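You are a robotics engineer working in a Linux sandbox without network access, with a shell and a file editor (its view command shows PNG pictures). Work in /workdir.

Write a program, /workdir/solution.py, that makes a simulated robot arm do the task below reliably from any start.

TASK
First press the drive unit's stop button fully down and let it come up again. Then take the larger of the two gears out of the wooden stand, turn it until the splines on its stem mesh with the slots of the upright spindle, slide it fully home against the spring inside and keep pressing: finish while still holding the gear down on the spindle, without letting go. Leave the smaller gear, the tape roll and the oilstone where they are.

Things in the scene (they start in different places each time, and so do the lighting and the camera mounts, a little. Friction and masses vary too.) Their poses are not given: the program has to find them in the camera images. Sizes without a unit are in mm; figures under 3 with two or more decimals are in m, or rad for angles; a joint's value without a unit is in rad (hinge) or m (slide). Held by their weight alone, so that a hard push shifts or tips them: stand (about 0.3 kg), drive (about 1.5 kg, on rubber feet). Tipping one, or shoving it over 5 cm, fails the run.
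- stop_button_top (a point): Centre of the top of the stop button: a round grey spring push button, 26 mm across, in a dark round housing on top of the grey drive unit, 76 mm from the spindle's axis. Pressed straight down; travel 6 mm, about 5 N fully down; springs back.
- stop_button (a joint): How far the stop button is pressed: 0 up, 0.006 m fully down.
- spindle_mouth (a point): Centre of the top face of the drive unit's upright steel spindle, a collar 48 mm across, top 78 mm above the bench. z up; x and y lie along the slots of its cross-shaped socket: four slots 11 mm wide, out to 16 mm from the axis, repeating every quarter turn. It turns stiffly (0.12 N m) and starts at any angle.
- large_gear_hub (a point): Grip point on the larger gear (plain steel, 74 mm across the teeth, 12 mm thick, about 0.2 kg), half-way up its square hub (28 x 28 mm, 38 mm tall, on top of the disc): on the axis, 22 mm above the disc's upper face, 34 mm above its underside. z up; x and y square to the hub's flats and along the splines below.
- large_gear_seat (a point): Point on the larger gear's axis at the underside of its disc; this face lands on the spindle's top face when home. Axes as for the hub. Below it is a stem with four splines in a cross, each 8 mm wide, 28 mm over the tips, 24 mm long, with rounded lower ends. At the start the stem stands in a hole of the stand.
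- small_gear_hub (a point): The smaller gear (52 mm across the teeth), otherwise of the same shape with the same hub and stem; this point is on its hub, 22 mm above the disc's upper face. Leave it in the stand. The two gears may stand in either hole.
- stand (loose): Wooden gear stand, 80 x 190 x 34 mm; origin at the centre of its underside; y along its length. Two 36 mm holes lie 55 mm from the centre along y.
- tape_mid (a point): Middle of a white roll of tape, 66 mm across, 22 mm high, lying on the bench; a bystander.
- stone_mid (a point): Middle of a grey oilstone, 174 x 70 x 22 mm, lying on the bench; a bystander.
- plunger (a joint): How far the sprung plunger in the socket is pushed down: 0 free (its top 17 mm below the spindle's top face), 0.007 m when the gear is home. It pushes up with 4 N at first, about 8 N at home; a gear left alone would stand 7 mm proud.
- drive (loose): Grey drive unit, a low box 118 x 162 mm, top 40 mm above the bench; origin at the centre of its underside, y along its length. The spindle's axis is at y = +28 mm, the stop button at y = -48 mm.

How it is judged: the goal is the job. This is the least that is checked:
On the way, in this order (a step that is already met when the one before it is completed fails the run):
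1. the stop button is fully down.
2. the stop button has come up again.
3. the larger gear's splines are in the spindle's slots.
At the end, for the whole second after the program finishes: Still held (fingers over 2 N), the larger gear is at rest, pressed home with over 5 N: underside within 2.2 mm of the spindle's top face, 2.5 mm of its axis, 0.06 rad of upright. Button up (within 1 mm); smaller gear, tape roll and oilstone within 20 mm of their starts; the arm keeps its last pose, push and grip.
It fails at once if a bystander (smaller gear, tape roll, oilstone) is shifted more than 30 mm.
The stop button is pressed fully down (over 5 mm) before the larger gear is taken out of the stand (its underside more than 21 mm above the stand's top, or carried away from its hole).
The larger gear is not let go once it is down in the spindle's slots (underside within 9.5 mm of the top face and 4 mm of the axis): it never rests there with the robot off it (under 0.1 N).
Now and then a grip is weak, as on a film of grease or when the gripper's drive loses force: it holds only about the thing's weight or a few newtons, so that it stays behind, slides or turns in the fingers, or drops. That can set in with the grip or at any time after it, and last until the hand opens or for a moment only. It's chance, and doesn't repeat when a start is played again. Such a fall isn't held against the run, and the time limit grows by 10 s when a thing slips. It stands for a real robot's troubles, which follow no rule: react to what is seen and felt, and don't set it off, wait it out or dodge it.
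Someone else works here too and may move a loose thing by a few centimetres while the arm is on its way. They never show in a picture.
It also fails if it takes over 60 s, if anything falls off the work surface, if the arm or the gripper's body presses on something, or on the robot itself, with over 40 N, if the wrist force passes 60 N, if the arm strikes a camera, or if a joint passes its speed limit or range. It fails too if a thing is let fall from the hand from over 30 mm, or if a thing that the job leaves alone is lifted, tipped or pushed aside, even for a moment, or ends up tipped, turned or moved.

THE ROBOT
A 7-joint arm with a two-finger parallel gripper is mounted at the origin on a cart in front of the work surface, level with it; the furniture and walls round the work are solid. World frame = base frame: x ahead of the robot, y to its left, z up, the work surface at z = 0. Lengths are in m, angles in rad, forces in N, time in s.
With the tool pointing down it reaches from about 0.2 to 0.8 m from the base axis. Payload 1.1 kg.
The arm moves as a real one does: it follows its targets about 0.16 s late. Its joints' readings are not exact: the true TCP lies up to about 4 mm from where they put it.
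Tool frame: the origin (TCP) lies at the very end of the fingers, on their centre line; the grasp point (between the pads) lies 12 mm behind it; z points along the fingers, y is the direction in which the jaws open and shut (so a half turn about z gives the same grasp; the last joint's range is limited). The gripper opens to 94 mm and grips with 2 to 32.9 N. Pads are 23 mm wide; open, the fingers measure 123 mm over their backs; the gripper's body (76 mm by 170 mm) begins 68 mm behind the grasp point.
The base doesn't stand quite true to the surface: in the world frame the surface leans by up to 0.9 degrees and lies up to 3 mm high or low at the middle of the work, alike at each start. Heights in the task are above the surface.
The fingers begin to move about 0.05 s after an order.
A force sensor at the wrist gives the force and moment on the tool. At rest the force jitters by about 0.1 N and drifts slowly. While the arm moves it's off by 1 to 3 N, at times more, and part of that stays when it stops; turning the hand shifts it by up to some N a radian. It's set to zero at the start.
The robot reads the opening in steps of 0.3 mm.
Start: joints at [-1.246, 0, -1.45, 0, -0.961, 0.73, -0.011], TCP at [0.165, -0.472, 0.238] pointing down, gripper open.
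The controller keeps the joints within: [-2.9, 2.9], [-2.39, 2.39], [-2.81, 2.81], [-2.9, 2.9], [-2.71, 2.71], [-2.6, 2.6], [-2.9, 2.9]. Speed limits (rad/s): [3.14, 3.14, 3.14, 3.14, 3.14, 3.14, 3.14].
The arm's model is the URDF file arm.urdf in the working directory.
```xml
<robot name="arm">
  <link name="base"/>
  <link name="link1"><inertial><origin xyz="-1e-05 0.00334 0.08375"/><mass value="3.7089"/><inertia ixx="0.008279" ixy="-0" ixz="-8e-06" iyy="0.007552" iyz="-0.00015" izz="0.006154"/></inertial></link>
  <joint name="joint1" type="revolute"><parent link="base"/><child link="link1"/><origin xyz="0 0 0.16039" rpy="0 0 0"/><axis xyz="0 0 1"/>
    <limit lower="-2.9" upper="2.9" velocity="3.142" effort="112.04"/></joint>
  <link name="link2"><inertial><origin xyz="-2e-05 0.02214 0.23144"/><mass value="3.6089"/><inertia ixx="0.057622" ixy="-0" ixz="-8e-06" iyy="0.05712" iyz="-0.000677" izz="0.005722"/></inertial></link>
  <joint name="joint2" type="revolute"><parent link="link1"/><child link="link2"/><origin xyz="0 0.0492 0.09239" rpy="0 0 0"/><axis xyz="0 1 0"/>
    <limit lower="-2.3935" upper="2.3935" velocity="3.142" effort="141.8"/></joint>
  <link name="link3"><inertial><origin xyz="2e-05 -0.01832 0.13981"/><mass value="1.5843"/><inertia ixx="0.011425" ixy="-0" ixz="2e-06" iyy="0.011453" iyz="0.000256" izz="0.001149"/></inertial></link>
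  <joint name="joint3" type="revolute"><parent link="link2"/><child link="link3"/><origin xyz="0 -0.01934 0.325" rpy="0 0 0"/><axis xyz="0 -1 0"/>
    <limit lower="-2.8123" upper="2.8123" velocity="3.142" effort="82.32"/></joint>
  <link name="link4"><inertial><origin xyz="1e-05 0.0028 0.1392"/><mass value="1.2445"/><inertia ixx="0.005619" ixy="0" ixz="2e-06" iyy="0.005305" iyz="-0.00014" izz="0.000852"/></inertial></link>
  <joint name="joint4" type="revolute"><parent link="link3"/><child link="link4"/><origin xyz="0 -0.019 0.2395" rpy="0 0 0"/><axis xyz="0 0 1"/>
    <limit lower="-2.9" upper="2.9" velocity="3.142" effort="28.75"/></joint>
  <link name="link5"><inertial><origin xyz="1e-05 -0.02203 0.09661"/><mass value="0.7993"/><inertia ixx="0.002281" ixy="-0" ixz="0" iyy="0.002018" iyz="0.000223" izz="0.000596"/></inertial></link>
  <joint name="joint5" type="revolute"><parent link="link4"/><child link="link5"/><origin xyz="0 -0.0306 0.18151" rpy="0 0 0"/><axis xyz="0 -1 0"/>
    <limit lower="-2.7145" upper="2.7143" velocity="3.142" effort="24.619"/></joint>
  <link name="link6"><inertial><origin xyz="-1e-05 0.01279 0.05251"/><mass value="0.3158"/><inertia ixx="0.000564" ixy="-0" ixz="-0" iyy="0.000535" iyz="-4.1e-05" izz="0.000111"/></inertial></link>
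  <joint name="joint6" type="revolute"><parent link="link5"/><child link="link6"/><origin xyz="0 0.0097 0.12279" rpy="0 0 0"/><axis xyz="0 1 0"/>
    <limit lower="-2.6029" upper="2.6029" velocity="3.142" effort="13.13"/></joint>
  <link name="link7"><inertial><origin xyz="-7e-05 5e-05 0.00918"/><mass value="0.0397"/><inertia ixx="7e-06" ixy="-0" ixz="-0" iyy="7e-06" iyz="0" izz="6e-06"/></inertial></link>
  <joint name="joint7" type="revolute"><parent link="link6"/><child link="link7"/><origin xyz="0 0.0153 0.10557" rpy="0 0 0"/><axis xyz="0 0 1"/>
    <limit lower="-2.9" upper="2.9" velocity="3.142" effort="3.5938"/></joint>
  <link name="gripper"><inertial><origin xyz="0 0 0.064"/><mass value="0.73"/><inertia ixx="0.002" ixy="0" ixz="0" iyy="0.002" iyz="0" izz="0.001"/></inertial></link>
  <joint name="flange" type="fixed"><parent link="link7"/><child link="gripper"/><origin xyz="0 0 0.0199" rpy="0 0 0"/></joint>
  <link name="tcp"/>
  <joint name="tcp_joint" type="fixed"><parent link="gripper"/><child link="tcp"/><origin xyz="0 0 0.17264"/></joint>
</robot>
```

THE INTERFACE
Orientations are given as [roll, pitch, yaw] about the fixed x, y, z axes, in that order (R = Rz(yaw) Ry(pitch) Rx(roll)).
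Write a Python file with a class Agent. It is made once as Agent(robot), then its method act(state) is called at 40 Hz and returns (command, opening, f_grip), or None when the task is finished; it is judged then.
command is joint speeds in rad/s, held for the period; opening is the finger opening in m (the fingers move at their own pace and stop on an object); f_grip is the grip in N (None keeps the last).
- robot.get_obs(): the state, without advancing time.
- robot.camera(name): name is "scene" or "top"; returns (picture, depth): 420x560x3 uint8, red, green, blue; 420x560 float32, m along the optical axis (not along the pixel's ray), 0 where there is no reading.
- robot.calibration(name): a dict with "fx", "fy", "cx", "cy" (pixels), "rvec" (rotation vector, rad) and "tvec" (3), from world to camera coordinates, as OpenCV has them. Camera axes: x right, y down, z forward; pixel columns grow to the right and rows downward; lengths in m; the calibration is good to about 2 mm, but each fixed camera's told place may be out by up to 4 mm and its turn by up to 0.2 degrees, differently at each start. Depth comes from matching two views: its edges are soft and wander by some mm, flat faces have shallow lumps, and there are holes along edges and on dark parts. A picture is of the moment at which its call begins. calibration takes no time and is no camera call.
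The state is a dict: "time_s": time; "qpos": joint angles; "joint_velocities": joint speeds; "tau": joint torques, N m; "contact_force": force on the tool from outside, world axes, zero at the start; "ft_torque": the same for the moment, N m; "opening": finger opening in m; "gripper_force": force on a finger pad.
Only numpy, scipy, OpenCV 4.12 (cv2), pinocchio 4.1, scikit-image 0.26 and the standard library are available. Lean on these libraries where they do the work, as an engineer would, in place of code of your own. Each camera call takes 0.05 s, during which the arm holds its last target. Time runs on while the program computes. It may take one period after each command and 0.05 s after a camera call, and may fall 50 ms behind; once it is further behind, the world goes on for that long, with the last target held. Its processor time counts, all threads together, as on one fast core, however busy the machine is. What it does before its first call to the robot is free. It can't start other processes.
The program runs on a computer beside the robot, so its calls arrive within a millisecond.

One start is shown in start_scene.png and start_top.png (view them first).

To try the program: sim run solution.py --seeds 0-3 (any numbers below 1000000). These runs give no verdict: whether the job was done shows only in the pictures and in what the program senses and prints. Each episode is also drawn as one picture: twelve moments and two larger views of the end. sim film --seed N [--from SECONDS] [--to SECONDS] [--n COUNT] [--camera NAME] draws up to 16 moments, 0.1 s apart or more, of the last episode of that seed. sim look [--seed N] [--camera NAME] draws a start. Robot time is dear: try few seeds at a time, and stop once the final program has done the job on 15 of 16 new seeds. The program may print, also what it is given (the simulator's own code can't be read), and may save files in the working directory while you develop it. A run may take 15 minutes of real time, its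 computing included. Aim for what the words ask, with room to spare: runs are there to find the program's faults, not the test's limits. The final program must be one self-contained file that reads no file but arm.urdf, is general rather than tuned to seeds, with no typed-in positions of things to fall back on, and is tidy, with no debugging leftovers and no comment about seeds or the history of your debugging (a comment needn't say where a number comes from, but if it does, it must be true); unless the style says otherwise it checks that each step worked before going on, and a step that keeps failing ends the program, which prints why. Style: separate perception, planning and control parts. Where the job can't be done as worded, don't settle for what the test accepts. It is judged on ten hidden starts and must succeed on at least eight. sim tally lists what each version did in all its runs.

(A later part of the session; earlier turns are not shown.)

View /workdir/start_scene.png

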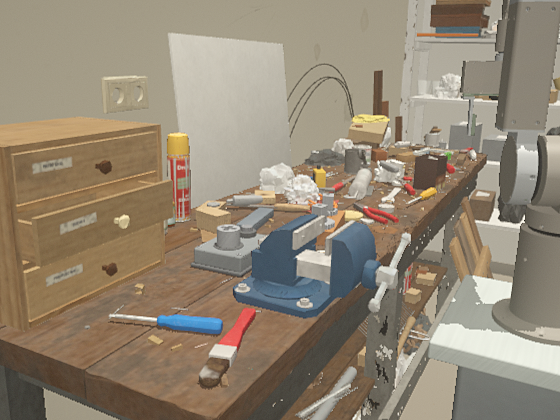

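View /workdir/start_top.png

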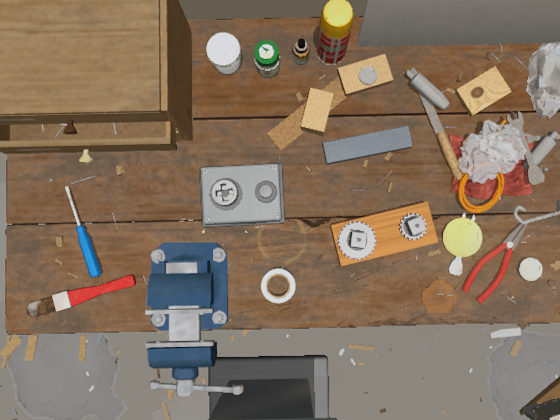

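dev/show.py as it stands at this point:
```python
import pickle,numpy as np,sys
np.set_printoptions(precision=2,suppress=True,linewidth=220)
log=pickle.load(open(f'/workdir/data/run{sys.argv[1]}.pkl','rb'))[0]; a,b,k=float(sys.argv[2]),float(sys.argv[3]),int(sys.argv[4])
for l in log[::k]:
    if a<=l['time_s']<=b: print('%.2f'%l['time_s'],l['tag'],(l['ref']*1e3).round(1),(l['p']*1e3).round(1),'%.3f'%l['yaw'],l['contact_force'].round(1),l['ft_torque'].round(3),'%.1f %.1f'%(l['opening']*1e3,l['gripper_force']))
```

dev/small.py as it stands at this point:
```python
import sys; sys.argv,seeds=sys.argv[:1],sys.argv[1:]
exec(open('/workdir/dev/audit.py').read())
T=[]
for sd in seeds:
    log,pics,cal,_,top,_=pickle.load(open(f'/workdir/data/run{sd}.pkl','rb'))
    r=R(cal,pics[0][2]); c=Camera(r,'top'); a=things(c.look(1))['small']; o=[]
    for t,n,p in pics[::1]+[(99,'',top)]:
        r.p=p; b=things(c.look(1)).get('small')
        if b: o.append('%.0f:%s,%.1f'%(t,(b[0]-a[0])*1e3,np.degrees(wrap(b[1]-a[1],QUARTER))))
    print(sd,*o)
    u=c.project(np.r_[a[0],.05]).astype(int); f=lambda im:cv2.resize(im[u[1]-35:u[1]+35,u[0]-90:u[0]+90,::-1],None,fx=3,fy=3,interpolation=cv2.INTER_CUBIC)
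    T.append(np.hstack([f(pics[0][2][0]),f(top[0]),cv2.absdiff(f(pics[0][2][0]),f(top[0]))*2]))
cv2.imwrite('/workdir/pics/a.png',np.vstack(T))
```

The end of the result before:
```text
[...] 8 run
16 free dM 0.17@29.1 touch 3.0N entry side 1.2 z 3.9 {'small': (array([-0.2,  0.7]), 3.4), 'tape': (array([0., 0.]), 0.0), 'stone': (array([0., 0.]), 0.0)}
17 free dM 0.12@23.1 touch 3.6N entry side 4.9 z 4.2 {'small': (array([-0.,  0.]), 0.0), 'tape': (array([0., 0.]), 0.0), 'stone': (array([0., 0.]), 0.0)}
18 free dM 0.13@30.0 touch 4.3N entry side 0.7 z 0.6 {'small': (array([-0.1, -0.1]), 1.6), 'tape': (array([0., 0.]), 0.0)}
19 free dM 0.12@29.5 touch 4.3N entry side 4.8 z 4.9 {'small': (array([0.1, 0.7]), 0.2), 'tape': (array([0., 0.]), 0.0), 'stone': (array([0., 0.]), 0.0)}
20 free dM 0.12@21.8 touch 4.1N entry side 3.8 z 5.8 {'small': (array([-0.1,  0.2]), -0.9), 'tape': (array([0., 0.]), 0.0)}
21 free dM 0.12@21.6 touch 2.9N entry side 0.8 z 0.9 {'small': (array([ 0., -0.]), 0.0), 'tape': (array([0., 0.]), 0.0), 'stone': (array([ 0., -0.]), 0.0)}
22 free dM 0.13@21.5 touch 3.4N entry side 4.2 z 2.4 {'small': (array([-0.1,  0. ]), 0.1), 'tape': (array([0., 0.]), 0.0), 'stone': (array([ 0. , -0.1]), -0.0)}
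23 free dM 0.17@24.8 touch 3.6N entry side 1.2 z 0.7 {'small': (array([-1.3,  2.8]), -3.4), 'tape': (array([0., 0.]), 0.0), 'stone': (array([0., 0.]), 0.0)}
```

```bash
cd /workdir; python dev/show.py 16 19.1 20.6 3; echo; python dev/show.py 19 19.3 20.5 4; echo; python dev/show.py 23 20.6 23.6 4; echo; python dev/show.py 20 23.2 27 5; python dev/small.py 23 16 18
```

View /workdir/pics/film_41_18.png

```text
19.10 lower [ 496.1 -159.9   47.2] [ 496.6 -160.2   48. ] 0.660 [2.5 4.2 0. ] [ 0.17 -0.11 -0.06] 53.9 0.0
19.18 grasp_gear [ 496.1 -159.9   47.2] [ 496.8 -160.3   47.9] 0.660 [2.6 4.2 0.2] [ 0.17 -0.1  -0.06] 53.9 0.0
19.25 grasp_gear [ 496.1 -159.9   47.2] [ 496.8 -160.3   48. ] 0.660 [2.5 4.4 0.3] [ 0.17 -0.1  -0.07] 51.6 0.0
19.32 grasp_gear [ 496.1 -159.9   47.2] [ 496.8 -160.3   48. ] 0.660 [2.4 4.2 0.2] [ 0.17 -0.1  -0.06] 48.3 0.0
19.40 grasp_gear [ 496.1 -159.9   47.2] [ 496.9 -160.3   48. ] 0.660 [2.6 4.2 0.2] [ 0.17 -0.1  -0.06] 44.4 0.0
19.48 close [ 496.1 -159.9   47.2] [ 496.8 -160.3   48. ] 0.660 [2.6 4.2 0.5] [ 0.17 -0.1  -0.06] 40.8 0.0
19.55 close [ 496.1 -159.9   47.2] [ 496.8 -160.3   48. ] 0.660 [2.6 4.2 0.1] [ 0.17 -0.1  -0.06] 34.0 0.0
19.62 close [ 496.1 -159.9   47.2] [ 496.9 -160.3   48. ] 0.660 [2.9 4.4 0.8] [ 0.26 -0.15 -0.07] 28.0 2.0
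19.70 close [ 496.1 -159.9   47.2] [ 496.9 -160.3   48. ] 0.660 [3.  4.3 1.1] [ 0.17 -0.11 -0.07] 28.0 2.0
19.77 close [ 496.1 -159.9   47.2] [ 496.9 -160.3   48. ] 0.660 [2.8 4.2 1. ] [ 0.17 -0.12 -0.07] 28.0 2.0
19.85 close [ 496.1 -159.9   47.2] [ 496.9 -160.3   48. ] 0.660 [3.3 4.  0.4] [ 0.18 -0.12 -0.07] 28.0 4.3
19.93 close [ 496.1 -159.9   47.2] [ 496.9 -160.3   48. ] 0.660 [2.9 4.4 0.4] [ 0.22 -0.1  -0.08] 28.0 10.1
20.00 open [ 496.1 -159.9   47.2] [ 496.9 -160.3   48. ] 0.660 [3.  4.5 0.3] [ 0.23 -0.1  -0.08] 28.0 15.8
20.07 open [ 496.1 -159.9   47.2] [ 496.9 -160.3   47.9] 0.660 [2.8 4.1 0.1] [ 0.17 -0.12 -0.07] 32.5 0.0
20.15 open [ 496.1 -159.9   47.2] [ 496.9 -160.3   47.9] 0.660 [2.8 4.2 0.3] [ 0.17 -0.12 -0.07] 45.3 0.0
20.23 rise [ 496.1 -159.9   47.2] [ 496.9 -160.3   47.9] 0.660 [3.3 4.5 0.3] [ 0.17 -0.12 -0.07] 52.1 0.0
20.30 rise [ 496.1 -159.9   48.9] [ 496.9 -160.3   48. ] 0.660 [2.9 4.1 0.3] [ 0.17 -0.11 -0.07] 53.6 0.0
20.38 rise [ 496.1 -159.9   54.9] [ 496.9 -160.3   47.9] 0.660 [2.8 4.1 0.6] [ 0.18 -0.11 -0.07] 53.9 0.0
20.45 rise [ 496.1 -159.9   65.5] [ 496.2 -160.1   48. ] 0.660 [3.1 4.1 0.2] [ 0.16 -0.14 -0.07] 53.9 0.0
20.52 rise [ 496.1 -159.9   79.3] [ 493.2 -159.1   49.1] 0.660 [ 3.3  4.  -0.4] [ 0.15 -0.14 -0.08] 53.9 0.0
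20.60 rise [ 496.1 -159.9   93.9] [ 490.6 -158.2   55.8] 0.660 [ 2.7  4.1 -0.9] [ 0.16 -0.09 -0.07] 53.9 0.0

19.31 grasp_gear [ 531.4 -264.    47.2] [ 532.1 -264.3   48. ] -0.699 [-0.3  0.6 -0.1] [-0.01  0.01 -0.  ] 53.3 0.0
19.41 grasp_gear [ 531.4 -264.    47.2] [ 532.2 -264.3   48. ] -0.698 [-0.4  0.6 -0. ] [-0.01  0.   -0.01] 49.5 0.0
19.51 grasp_gear [ 531.4 -264.    47.2] [ 532.2 -264.3   48. ] -0.698 [-0.6  0.4 -0.1] [-0.    0.01 -0.01] 44.4 0.0
19.61 close [ 531.4 -264.    47.2] [ 532.2 -264.3   48. ] -0.698 [-0.3  0.3  0. ] [-0.01  0.01 -0.01] 39.6 0.0
19.71 close [ 531.4 -264.    47.2] [ 532.2 -264.3   48. ] -0.698 [ 0.2  0.8 -0.3] [ 0.07 -0.06  0.  ] 28.0 2.0
19.81 close [ 531.4 -264.    47.2] [ 532.2 -264.3   48. ] -0.698 [-0.7  0.4  0.1] [ 0.01 -0.01 -0.  ] 28.0 2.0
19.91 close [ 531.4 -264.    47.2] [ 532.2 -264.3   48. ] -0.698 [-0.5  0.2 -0.1] [ 0.   -0.01 -0.02] 28.0 2.7
20.01 close [ 531.4 -264.    47.2] [ 532.2 -264.3   48. ] -0.698 [-0.1  0.7  0.8] [ 0.12 -0.09 -0.01] 28.0 8.4
20.11 open [ 531.4 -264.    47.2] [ 532.2 -264.3   48. ] -0.698 [-0.2  1.   0.6] [ 0.15 -0.1  -0.01] 28.0 15.2
20.21 open [ 531.4 -264.    47.2] [ 532.2 -264.4   48. ] -0.698 [-0.4  0.3 -0. ] [-0.01  0.   -0.01] 36.1 0.0
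20.31 open [ 531.4 -264.    47.2] [ 532.2 -264.3   48. ] -0.698 [-0.4  0.3  0. ] [-0.    0.01 -0.01] 51.0 0.0
20.41 rise [ 531.4 -264.    48.9] [ 532.2 -264.3   48. ] -0.698 [-0.5  0.2  0. ] [-0.01  0.01 -0.  ] 53.6 0.0

20.60 push_down [ 555.8 -311.8   76. ] [ 556.4 -312.4   83.7] 0.567 [-7.3  3.3 -0. ] [-0.04 -0.03 -0.18] 53.9 0.0
20.70 push_down [ 555.8 -311.8   72. ] [ 556.6 -312.1   79.8] 0.567 [-7.4  2.8  0.2] [-0.04 -0.03 -0.17] 53.9 0.0
20.80 push_down [ 555.8 -311.8   68. ] [ 556.7 -312.    75.8] 0.568 [-6.9  3.6  0.4] [-0.04 -0.03 -0.17] 53.9 0.0
20.90 lower [ 555.8 -311.8   67.2] [ 556.7 -312.    71.8] 0.568 [-6.6  3.1  0.5] [-0.04 -0.02 -0.16] 53.9 0.0
21.00 lower [ 555.8 -311.8   67.2] [ 556.5 -311.9   68.7] 0.567 [-6.5  3.1  0.2] [-0.04 -0.03 -0.16] 53.9 0.0
21.10 grasp_gear [ 555.8 -311.8   67.2] [ 556.5 -311.9   68. ] 0.567 [-6.4  2.9  0.3] [-0.04 -0.04 -0.16] 53.9 0.0
21.20 grasp_gear [ 555.8 -311.8   67.2] [ 556.6 -312.    68. ] 0.567 [-6.9  2.8  0.3] [-0.04 -0.02 -0.16] 52.7 0.0
21.30 grasp_gear [ 555.8 -311.8   67.2] [ 556.7 -312.    68. ] 0.567 [-6.8  2.9  0.5] [-0.04 -0.03 -0.16] 48.3 0.0
21.40 grasp_gear [ 555.8 -311.8   67.2] [ 556.7 -312.    68. ] 0.567 [-6.7  3.1  0.5] [-0.04 -0.03 -0.16] 43.2 0.0
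21.50 close [ 555.8 -311.8   67.2] [ 556.7 -312.    68. ] 0.567 [-6.5  3.3  0.5] [-0.04 -0.03 -0.16] 37.2 0.0
21.60 close [ 555.8 -311.8   67.2] [ 556.7 -312.    68. ] 0.567 [-6.3  3.2 -0.1] [-0.01 -0.09 -0.16] 28.0 2.0
21.70 close [ 555.8 -311.8   67.2] [ 556.7 -312.    68. ] 0.567 [-6.7  3.   0.8] [-0.05 -0.03 -0.16] 28.0 2.0
21.80 close [ 555.8 -311.8   67.2] [ 556.7 -312.    68. ] 0.568 [-6.7  3.1  0.7] [-0.02 -0.02 -0.17] 27.7 30.0
21.90 close [ 555.8 -311.8   67.2] [ 556.7 -312.    68. ] 0.568 [-6.7  2.9  0.8] [-0.01 -0.02 -0.17] 27.7 30.0
22.00 rise [ 555.8 -311.8   67.4] [ 556.7 -312.    68. ] 0.568 [-6.5  3.2  0.9] [-0.02 -0.01 -0.17] 27.7 30.0
22.10 rise [ 555.8 -311.8   69.2] [ 556.7 -312.    68. ] 0.568 [-6.8  3.1  1. ] [-0.01 -0.01 -0.17] 27.7 30.0
22.20 rise [ 555.8 -311.8   72.6] [ 556.7 -312.    68. ] 0.568 [-6.7  3.2  0.6] [-0.05 -0.06 -0.17] 27.7 30.0
22.30 rise [ 555.8 -311.8   76.3] [ 555.9 -311.6   68. ] 0.568 [-5.7  2.   0.3] [-0.36 -0.33 -0.17] 27.7 30.0
22.40 rise [ 555.8 -311.8   78.7] [ 554.2 -310.6   68.3] 0.568 [-5.9  2.5 -1.1] [-0.31 -0.27 -0.18] 27.7 30.0
22.50 rise [ 555.8 -311.8   79.2] [ 552.8 -309.7   70. ] 0.568 [-6.6  2.5 -2.6] [-0.17 -0.14 -0.16] 27.7 30.0
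22.60 rise [ 555.8 -311.8   79.9] [ 553.5 -310.1   73.7] 0.568 [-7.1  3.1 -2.6] [-0.04 -0.02 -0.17] 27.7 30.0
22.70 rise [ 555.8 -311.8   86.8] [ 554.9 -310.9   77.1] 0.568 [-7.2  3.4 -2.3] [-0.04 -0.04 -0.18] 27.7 30.0
22.80 rise [ 555.8 -311.8  102. ] [ 555.2 -311.1   81.1] 0.568 [-7.7  3.  -2.6] [-0.04 -0.03 -0.18] 27.7 30.0
22.90 rise [ 555.8 -311.8  123. ] [ 555.2 -311.1   90.8] 0.569 [-6.4  3.2 -3.2] [-0.02 -0.01 -0.16] 27.7 30.0
23.00 rise [ 555.8 -311.8  144.1] [ 555.8 -311.4  108.4] 0.569 [-7.3  2.8 -2.1] [-0.03 -0.03 -0.16] 27.7 30.0
23.10 rise [ 555.8 -311.8  159.8] [ 556.4 -311.8  129.7] 0.569 [-6.6  2.  -2. ] [-0.02 -0.02 -0.17] 27.7 30.0
23.20 rise [ 555.8 -311.8  167.1] [ 556.9 -312.1  149.6] 0.570 [-6.1  2.  -1.9] [-0.02 -0.02 -0.17] 27.7 30.0
23.30 rise [ 555.8 -311.8  168. ] [ 557.3 -312.3  163.1] 0.570 [-6.4  2.7 -1.6] [-0.02 -0.01 -0.17] 27.7 30.0
23.40 wait [ 555.8 -311.8  168. ] [ 557.  -312.2  168.2] 0.569 [-7.   3.2 -2.1] [-0.01 -0.02 -0.16] 27.7 30.0
23.50 wait [ 555.8 -311.8  168. ] [ 556.4 -311.8  168.6] 0.569 [-6.8  3.3 -2.5] [-0.03 -0.02 -0.16] 27.7 30.0

23.20 wait [555.1  55.9 130. ] [558.6  56.2 141.6] -0.123 [-3.1 -3.7 -1.7] [-0.03  0.01  0.04] 28.9 28.6
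23.32 wait [555.1  55.9 130. ] [556.9  56.1 134.3] -0.124 [-3.6 -3.3 -2.6] [-0.04  0.05  0.03] 28.9 28.6
23.45 wait [555.1  55.9 130. ] [556.2  56.  132.1] -0.124 [-3.6 -3.2 -2. ] [-0.04  0.05  0.03] 28.9 28.6
23.62 push_down [555.1  55.9 128.9] [555.9  56.  131.5] -0.124 [-3.4 -3.3 -2. ] [-0.04  0.05  0.04] 28.9 28.6
23.75 push_down [555.1  55.9 126.2] [555.9  56.  130.9] -0.124 [-3.6 -3.3 -1.9] [-0.04  0.04  0.03] 28.9 28.6
23.88 push_down [555.1  55.9 123.4] [555.6  55.9 128.2] -0.124 [-3.3 -3.7 -2. ] [-0.04  0.04  0.04] 28.9 28.6
24.00 push_down [555.1  55.9 120.7] [555.5  55.9 125.1] -0.124 [-3.8 -3.6 -2.2] [-0.04  0.04  0.03] 28.9 28.6
24.12 push_down [555.1  55.9 117.9] [555.5  55.9 122.4] -0.124 [-3.4 -3.4 -2.1] [-0.04  0.05  0.04] 28.9 28.6
24.25 push_down [555.1  55.9 115.2] [555.5  55.9 119.7] -0.124 [-3.3 -3.5 -2.1] [-0.04  0.03  0.03] 28.9 28.6
24.38 push_down [555.1  55.9 112.4] [555.5  56.2 117. ] -0.124 [-3.5 -3.2 -1.7] [-0.02  0.04  0.04] 28.9 28.6
24.50 push_down [555.1  55.9 109.7] [555.4  56.6 114.2] -0.123 [-3.8 -3.7 -1.5] [-0.18  0.07  0.03] 28.9 28.6
24.62 push_down [555.1  55.9 106.9] [555.2  56.4 111.5] -0.123 [-4.3 -4.4 -1.6] [-0.37  0.21  0.01] 28.9 28.6
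24.75 push_down [555.1  55.9 104.2] [555.2  56.3 108.6] -0.123 [-4.4 -4.9 -1.4] [-0.31  0.22  0.01] 28.9 28.6
24.88 push_down [555.1  55.9 101.4] [555.2  56.3 105.9] -0.123 [-4.5 -4.6 -1.2] [-0.33  0.27  0.01] 28.9 28.6
25.00 push_down [555.1  55.9  98.7] [555.3  56.3 103.1] -0.123 [-4.8 -5.  -1.6] [-0.35  0.29 -0.  ] 28.9 28.6
25.12 push_down [555.1  55.9  96. ] [555.4  56.3 100.7] -0.123 [-6.1 -5.4  2.9] [-0.48  0.55 -0.01] 28.9 28.5
25.25 push_down [554.9  55.8  93.8] [555.6  56.3  98.8] -0.123 [-7.2 -5.8  4.6] [-0.6   0.84 -0.03] 28.9 28.5
25.38 push_down [554.8  55.7  92. ] [555.6  56.3  96.4] -0.123 [-7.2 -5.8  5.8] [-0.59  0.88 -0.03] 28.9 28.5
25.50 push_down [554.6  55.5  90.5] [555.6  56.3  94.7] -0.123 [-7.4 -5.9  7.1] [-0.57  0.89 -0.03] 28.9 28.5
25.62 wait [554.5  55.5  90.3] [555.6  56.3  94.2] -0.123 [-9.1 -6.5 12.2] [-0.67  1.25 -0.03] 28.9 28.5
25.75 wait [554.5  55.5  90.3] [555.7  56.2  94.2] -0.123 [-10.3  -5.6  13.1] [-0.49  1.45 -0.03] 28.9 28.5
25.88 wait [554.5  55.5  90.3] [557.4  56.5  92.8] -0.122 [-4.8 -3.9  5. ] [-0.09  0.25  0.05] 28.0 4.2
26.00 push_down [554.5  55.5  90.1] [557.5  56.5  92.7] -0.122 [-4.6 -4.   5.2] [-0.1   0.26  0.06] 28.0 4.3
26.12 push_down [554.5  55.5  88.9] [557.5  56.4  92.7] -0.123 [-4.7 -4.2  5.4] [-0.1   0.26  0.06] 28.0 4.3
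26.25 push_down [554.5  55.5  87.8] [557.5  56.5  92.4] -0.122 [-5.9 -3.8  6.4] [-0.11  0.51  0.07] 28.0 4.6
26.38 push_down [554.5  55.5  86.9] [557.4  56.5  90.9] -0.123 [-5.6 -3.7  8.7] [-0.01  0.48  0.04] 28.0 5.2
26.50 wait [554.5  55.5  86.9] [557.4  56.5  90.9] -0.123 [-6.6 -3.4 11.4] [-0.    0.75  0.06] 28.0 6.1
26.62 close [554.5  55.5  86.9] [557.5  56.5  90.8] -0.122 [-7.4 -3.6 12. ] [-0.04  0.81  0.1 ] 28.0 35.1
26.75 close [554.5  55.5  86.9] [557.5  56.5  90.8] -0.122 [-7.5 -3.8 11.9] [-0.04  0.82  0.09] 28.0 35.1
26.88 push_down [554.3  55.5  86.5] [557.5  56.5  90.9] -0.122 [-7.6 -3.6 12.1] [-0.04  0.82  0.1 ] 28.0 35.1
27.00 push_down [554.1  55.5  86. ] [557.5  56.5  90.8] -0.122 [-8.1 -3.8 12.4] [-0.06  0.96  0.11] 28.0 35.3
23 0:[0. 0.],0.0 0:[-0.  0.],-0.0 3:[-0.  0.],-0.1 3:[-0.  0.],-0.1 6:[ 0.  -0.2],0.9 10:[ 0.  -0.2],0.3 18:[0.  0.1],-0.4 18:[0.  0.1],-0.4 24:[-1.2  3. ],-2.9 26:[-1.2  2.8],-3.4 99:[-1.3  2.8],-3.4
16 0:[0. 0.],0.0 0:[-0. -0.],0.0 3:[-0.  0.],0.1 3:[-0.  0.],0.1 5:[ 0. -0.],0.1 9:[-0.  0.],0.1 16:[0. 0.],0.0 16:[-0.  0.],0.2 22:[-0.  0.],0.3 22:[-0.  0.],0.3 30:[-0.1  0.7],3.4 99:[-0.2  0.7],3.4
18 0:[0. 0.],0.0 0:[-0.  0.],0.1 3:[-0. -0.],0.1 3:[-0.  0.],0.0 5:[-0. -0.],0.0 9:[-0. -0.],0.0 9:[-0. -0.],0.1 12:[-0. -0.],0.1 16:[-0.  0.],0.1 23:[-0.  0.],0.0 23:[-0. -0.],0.1 30:[-0.2 -0.1],0.8 99:[-0.1 -0.1],1.6
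```

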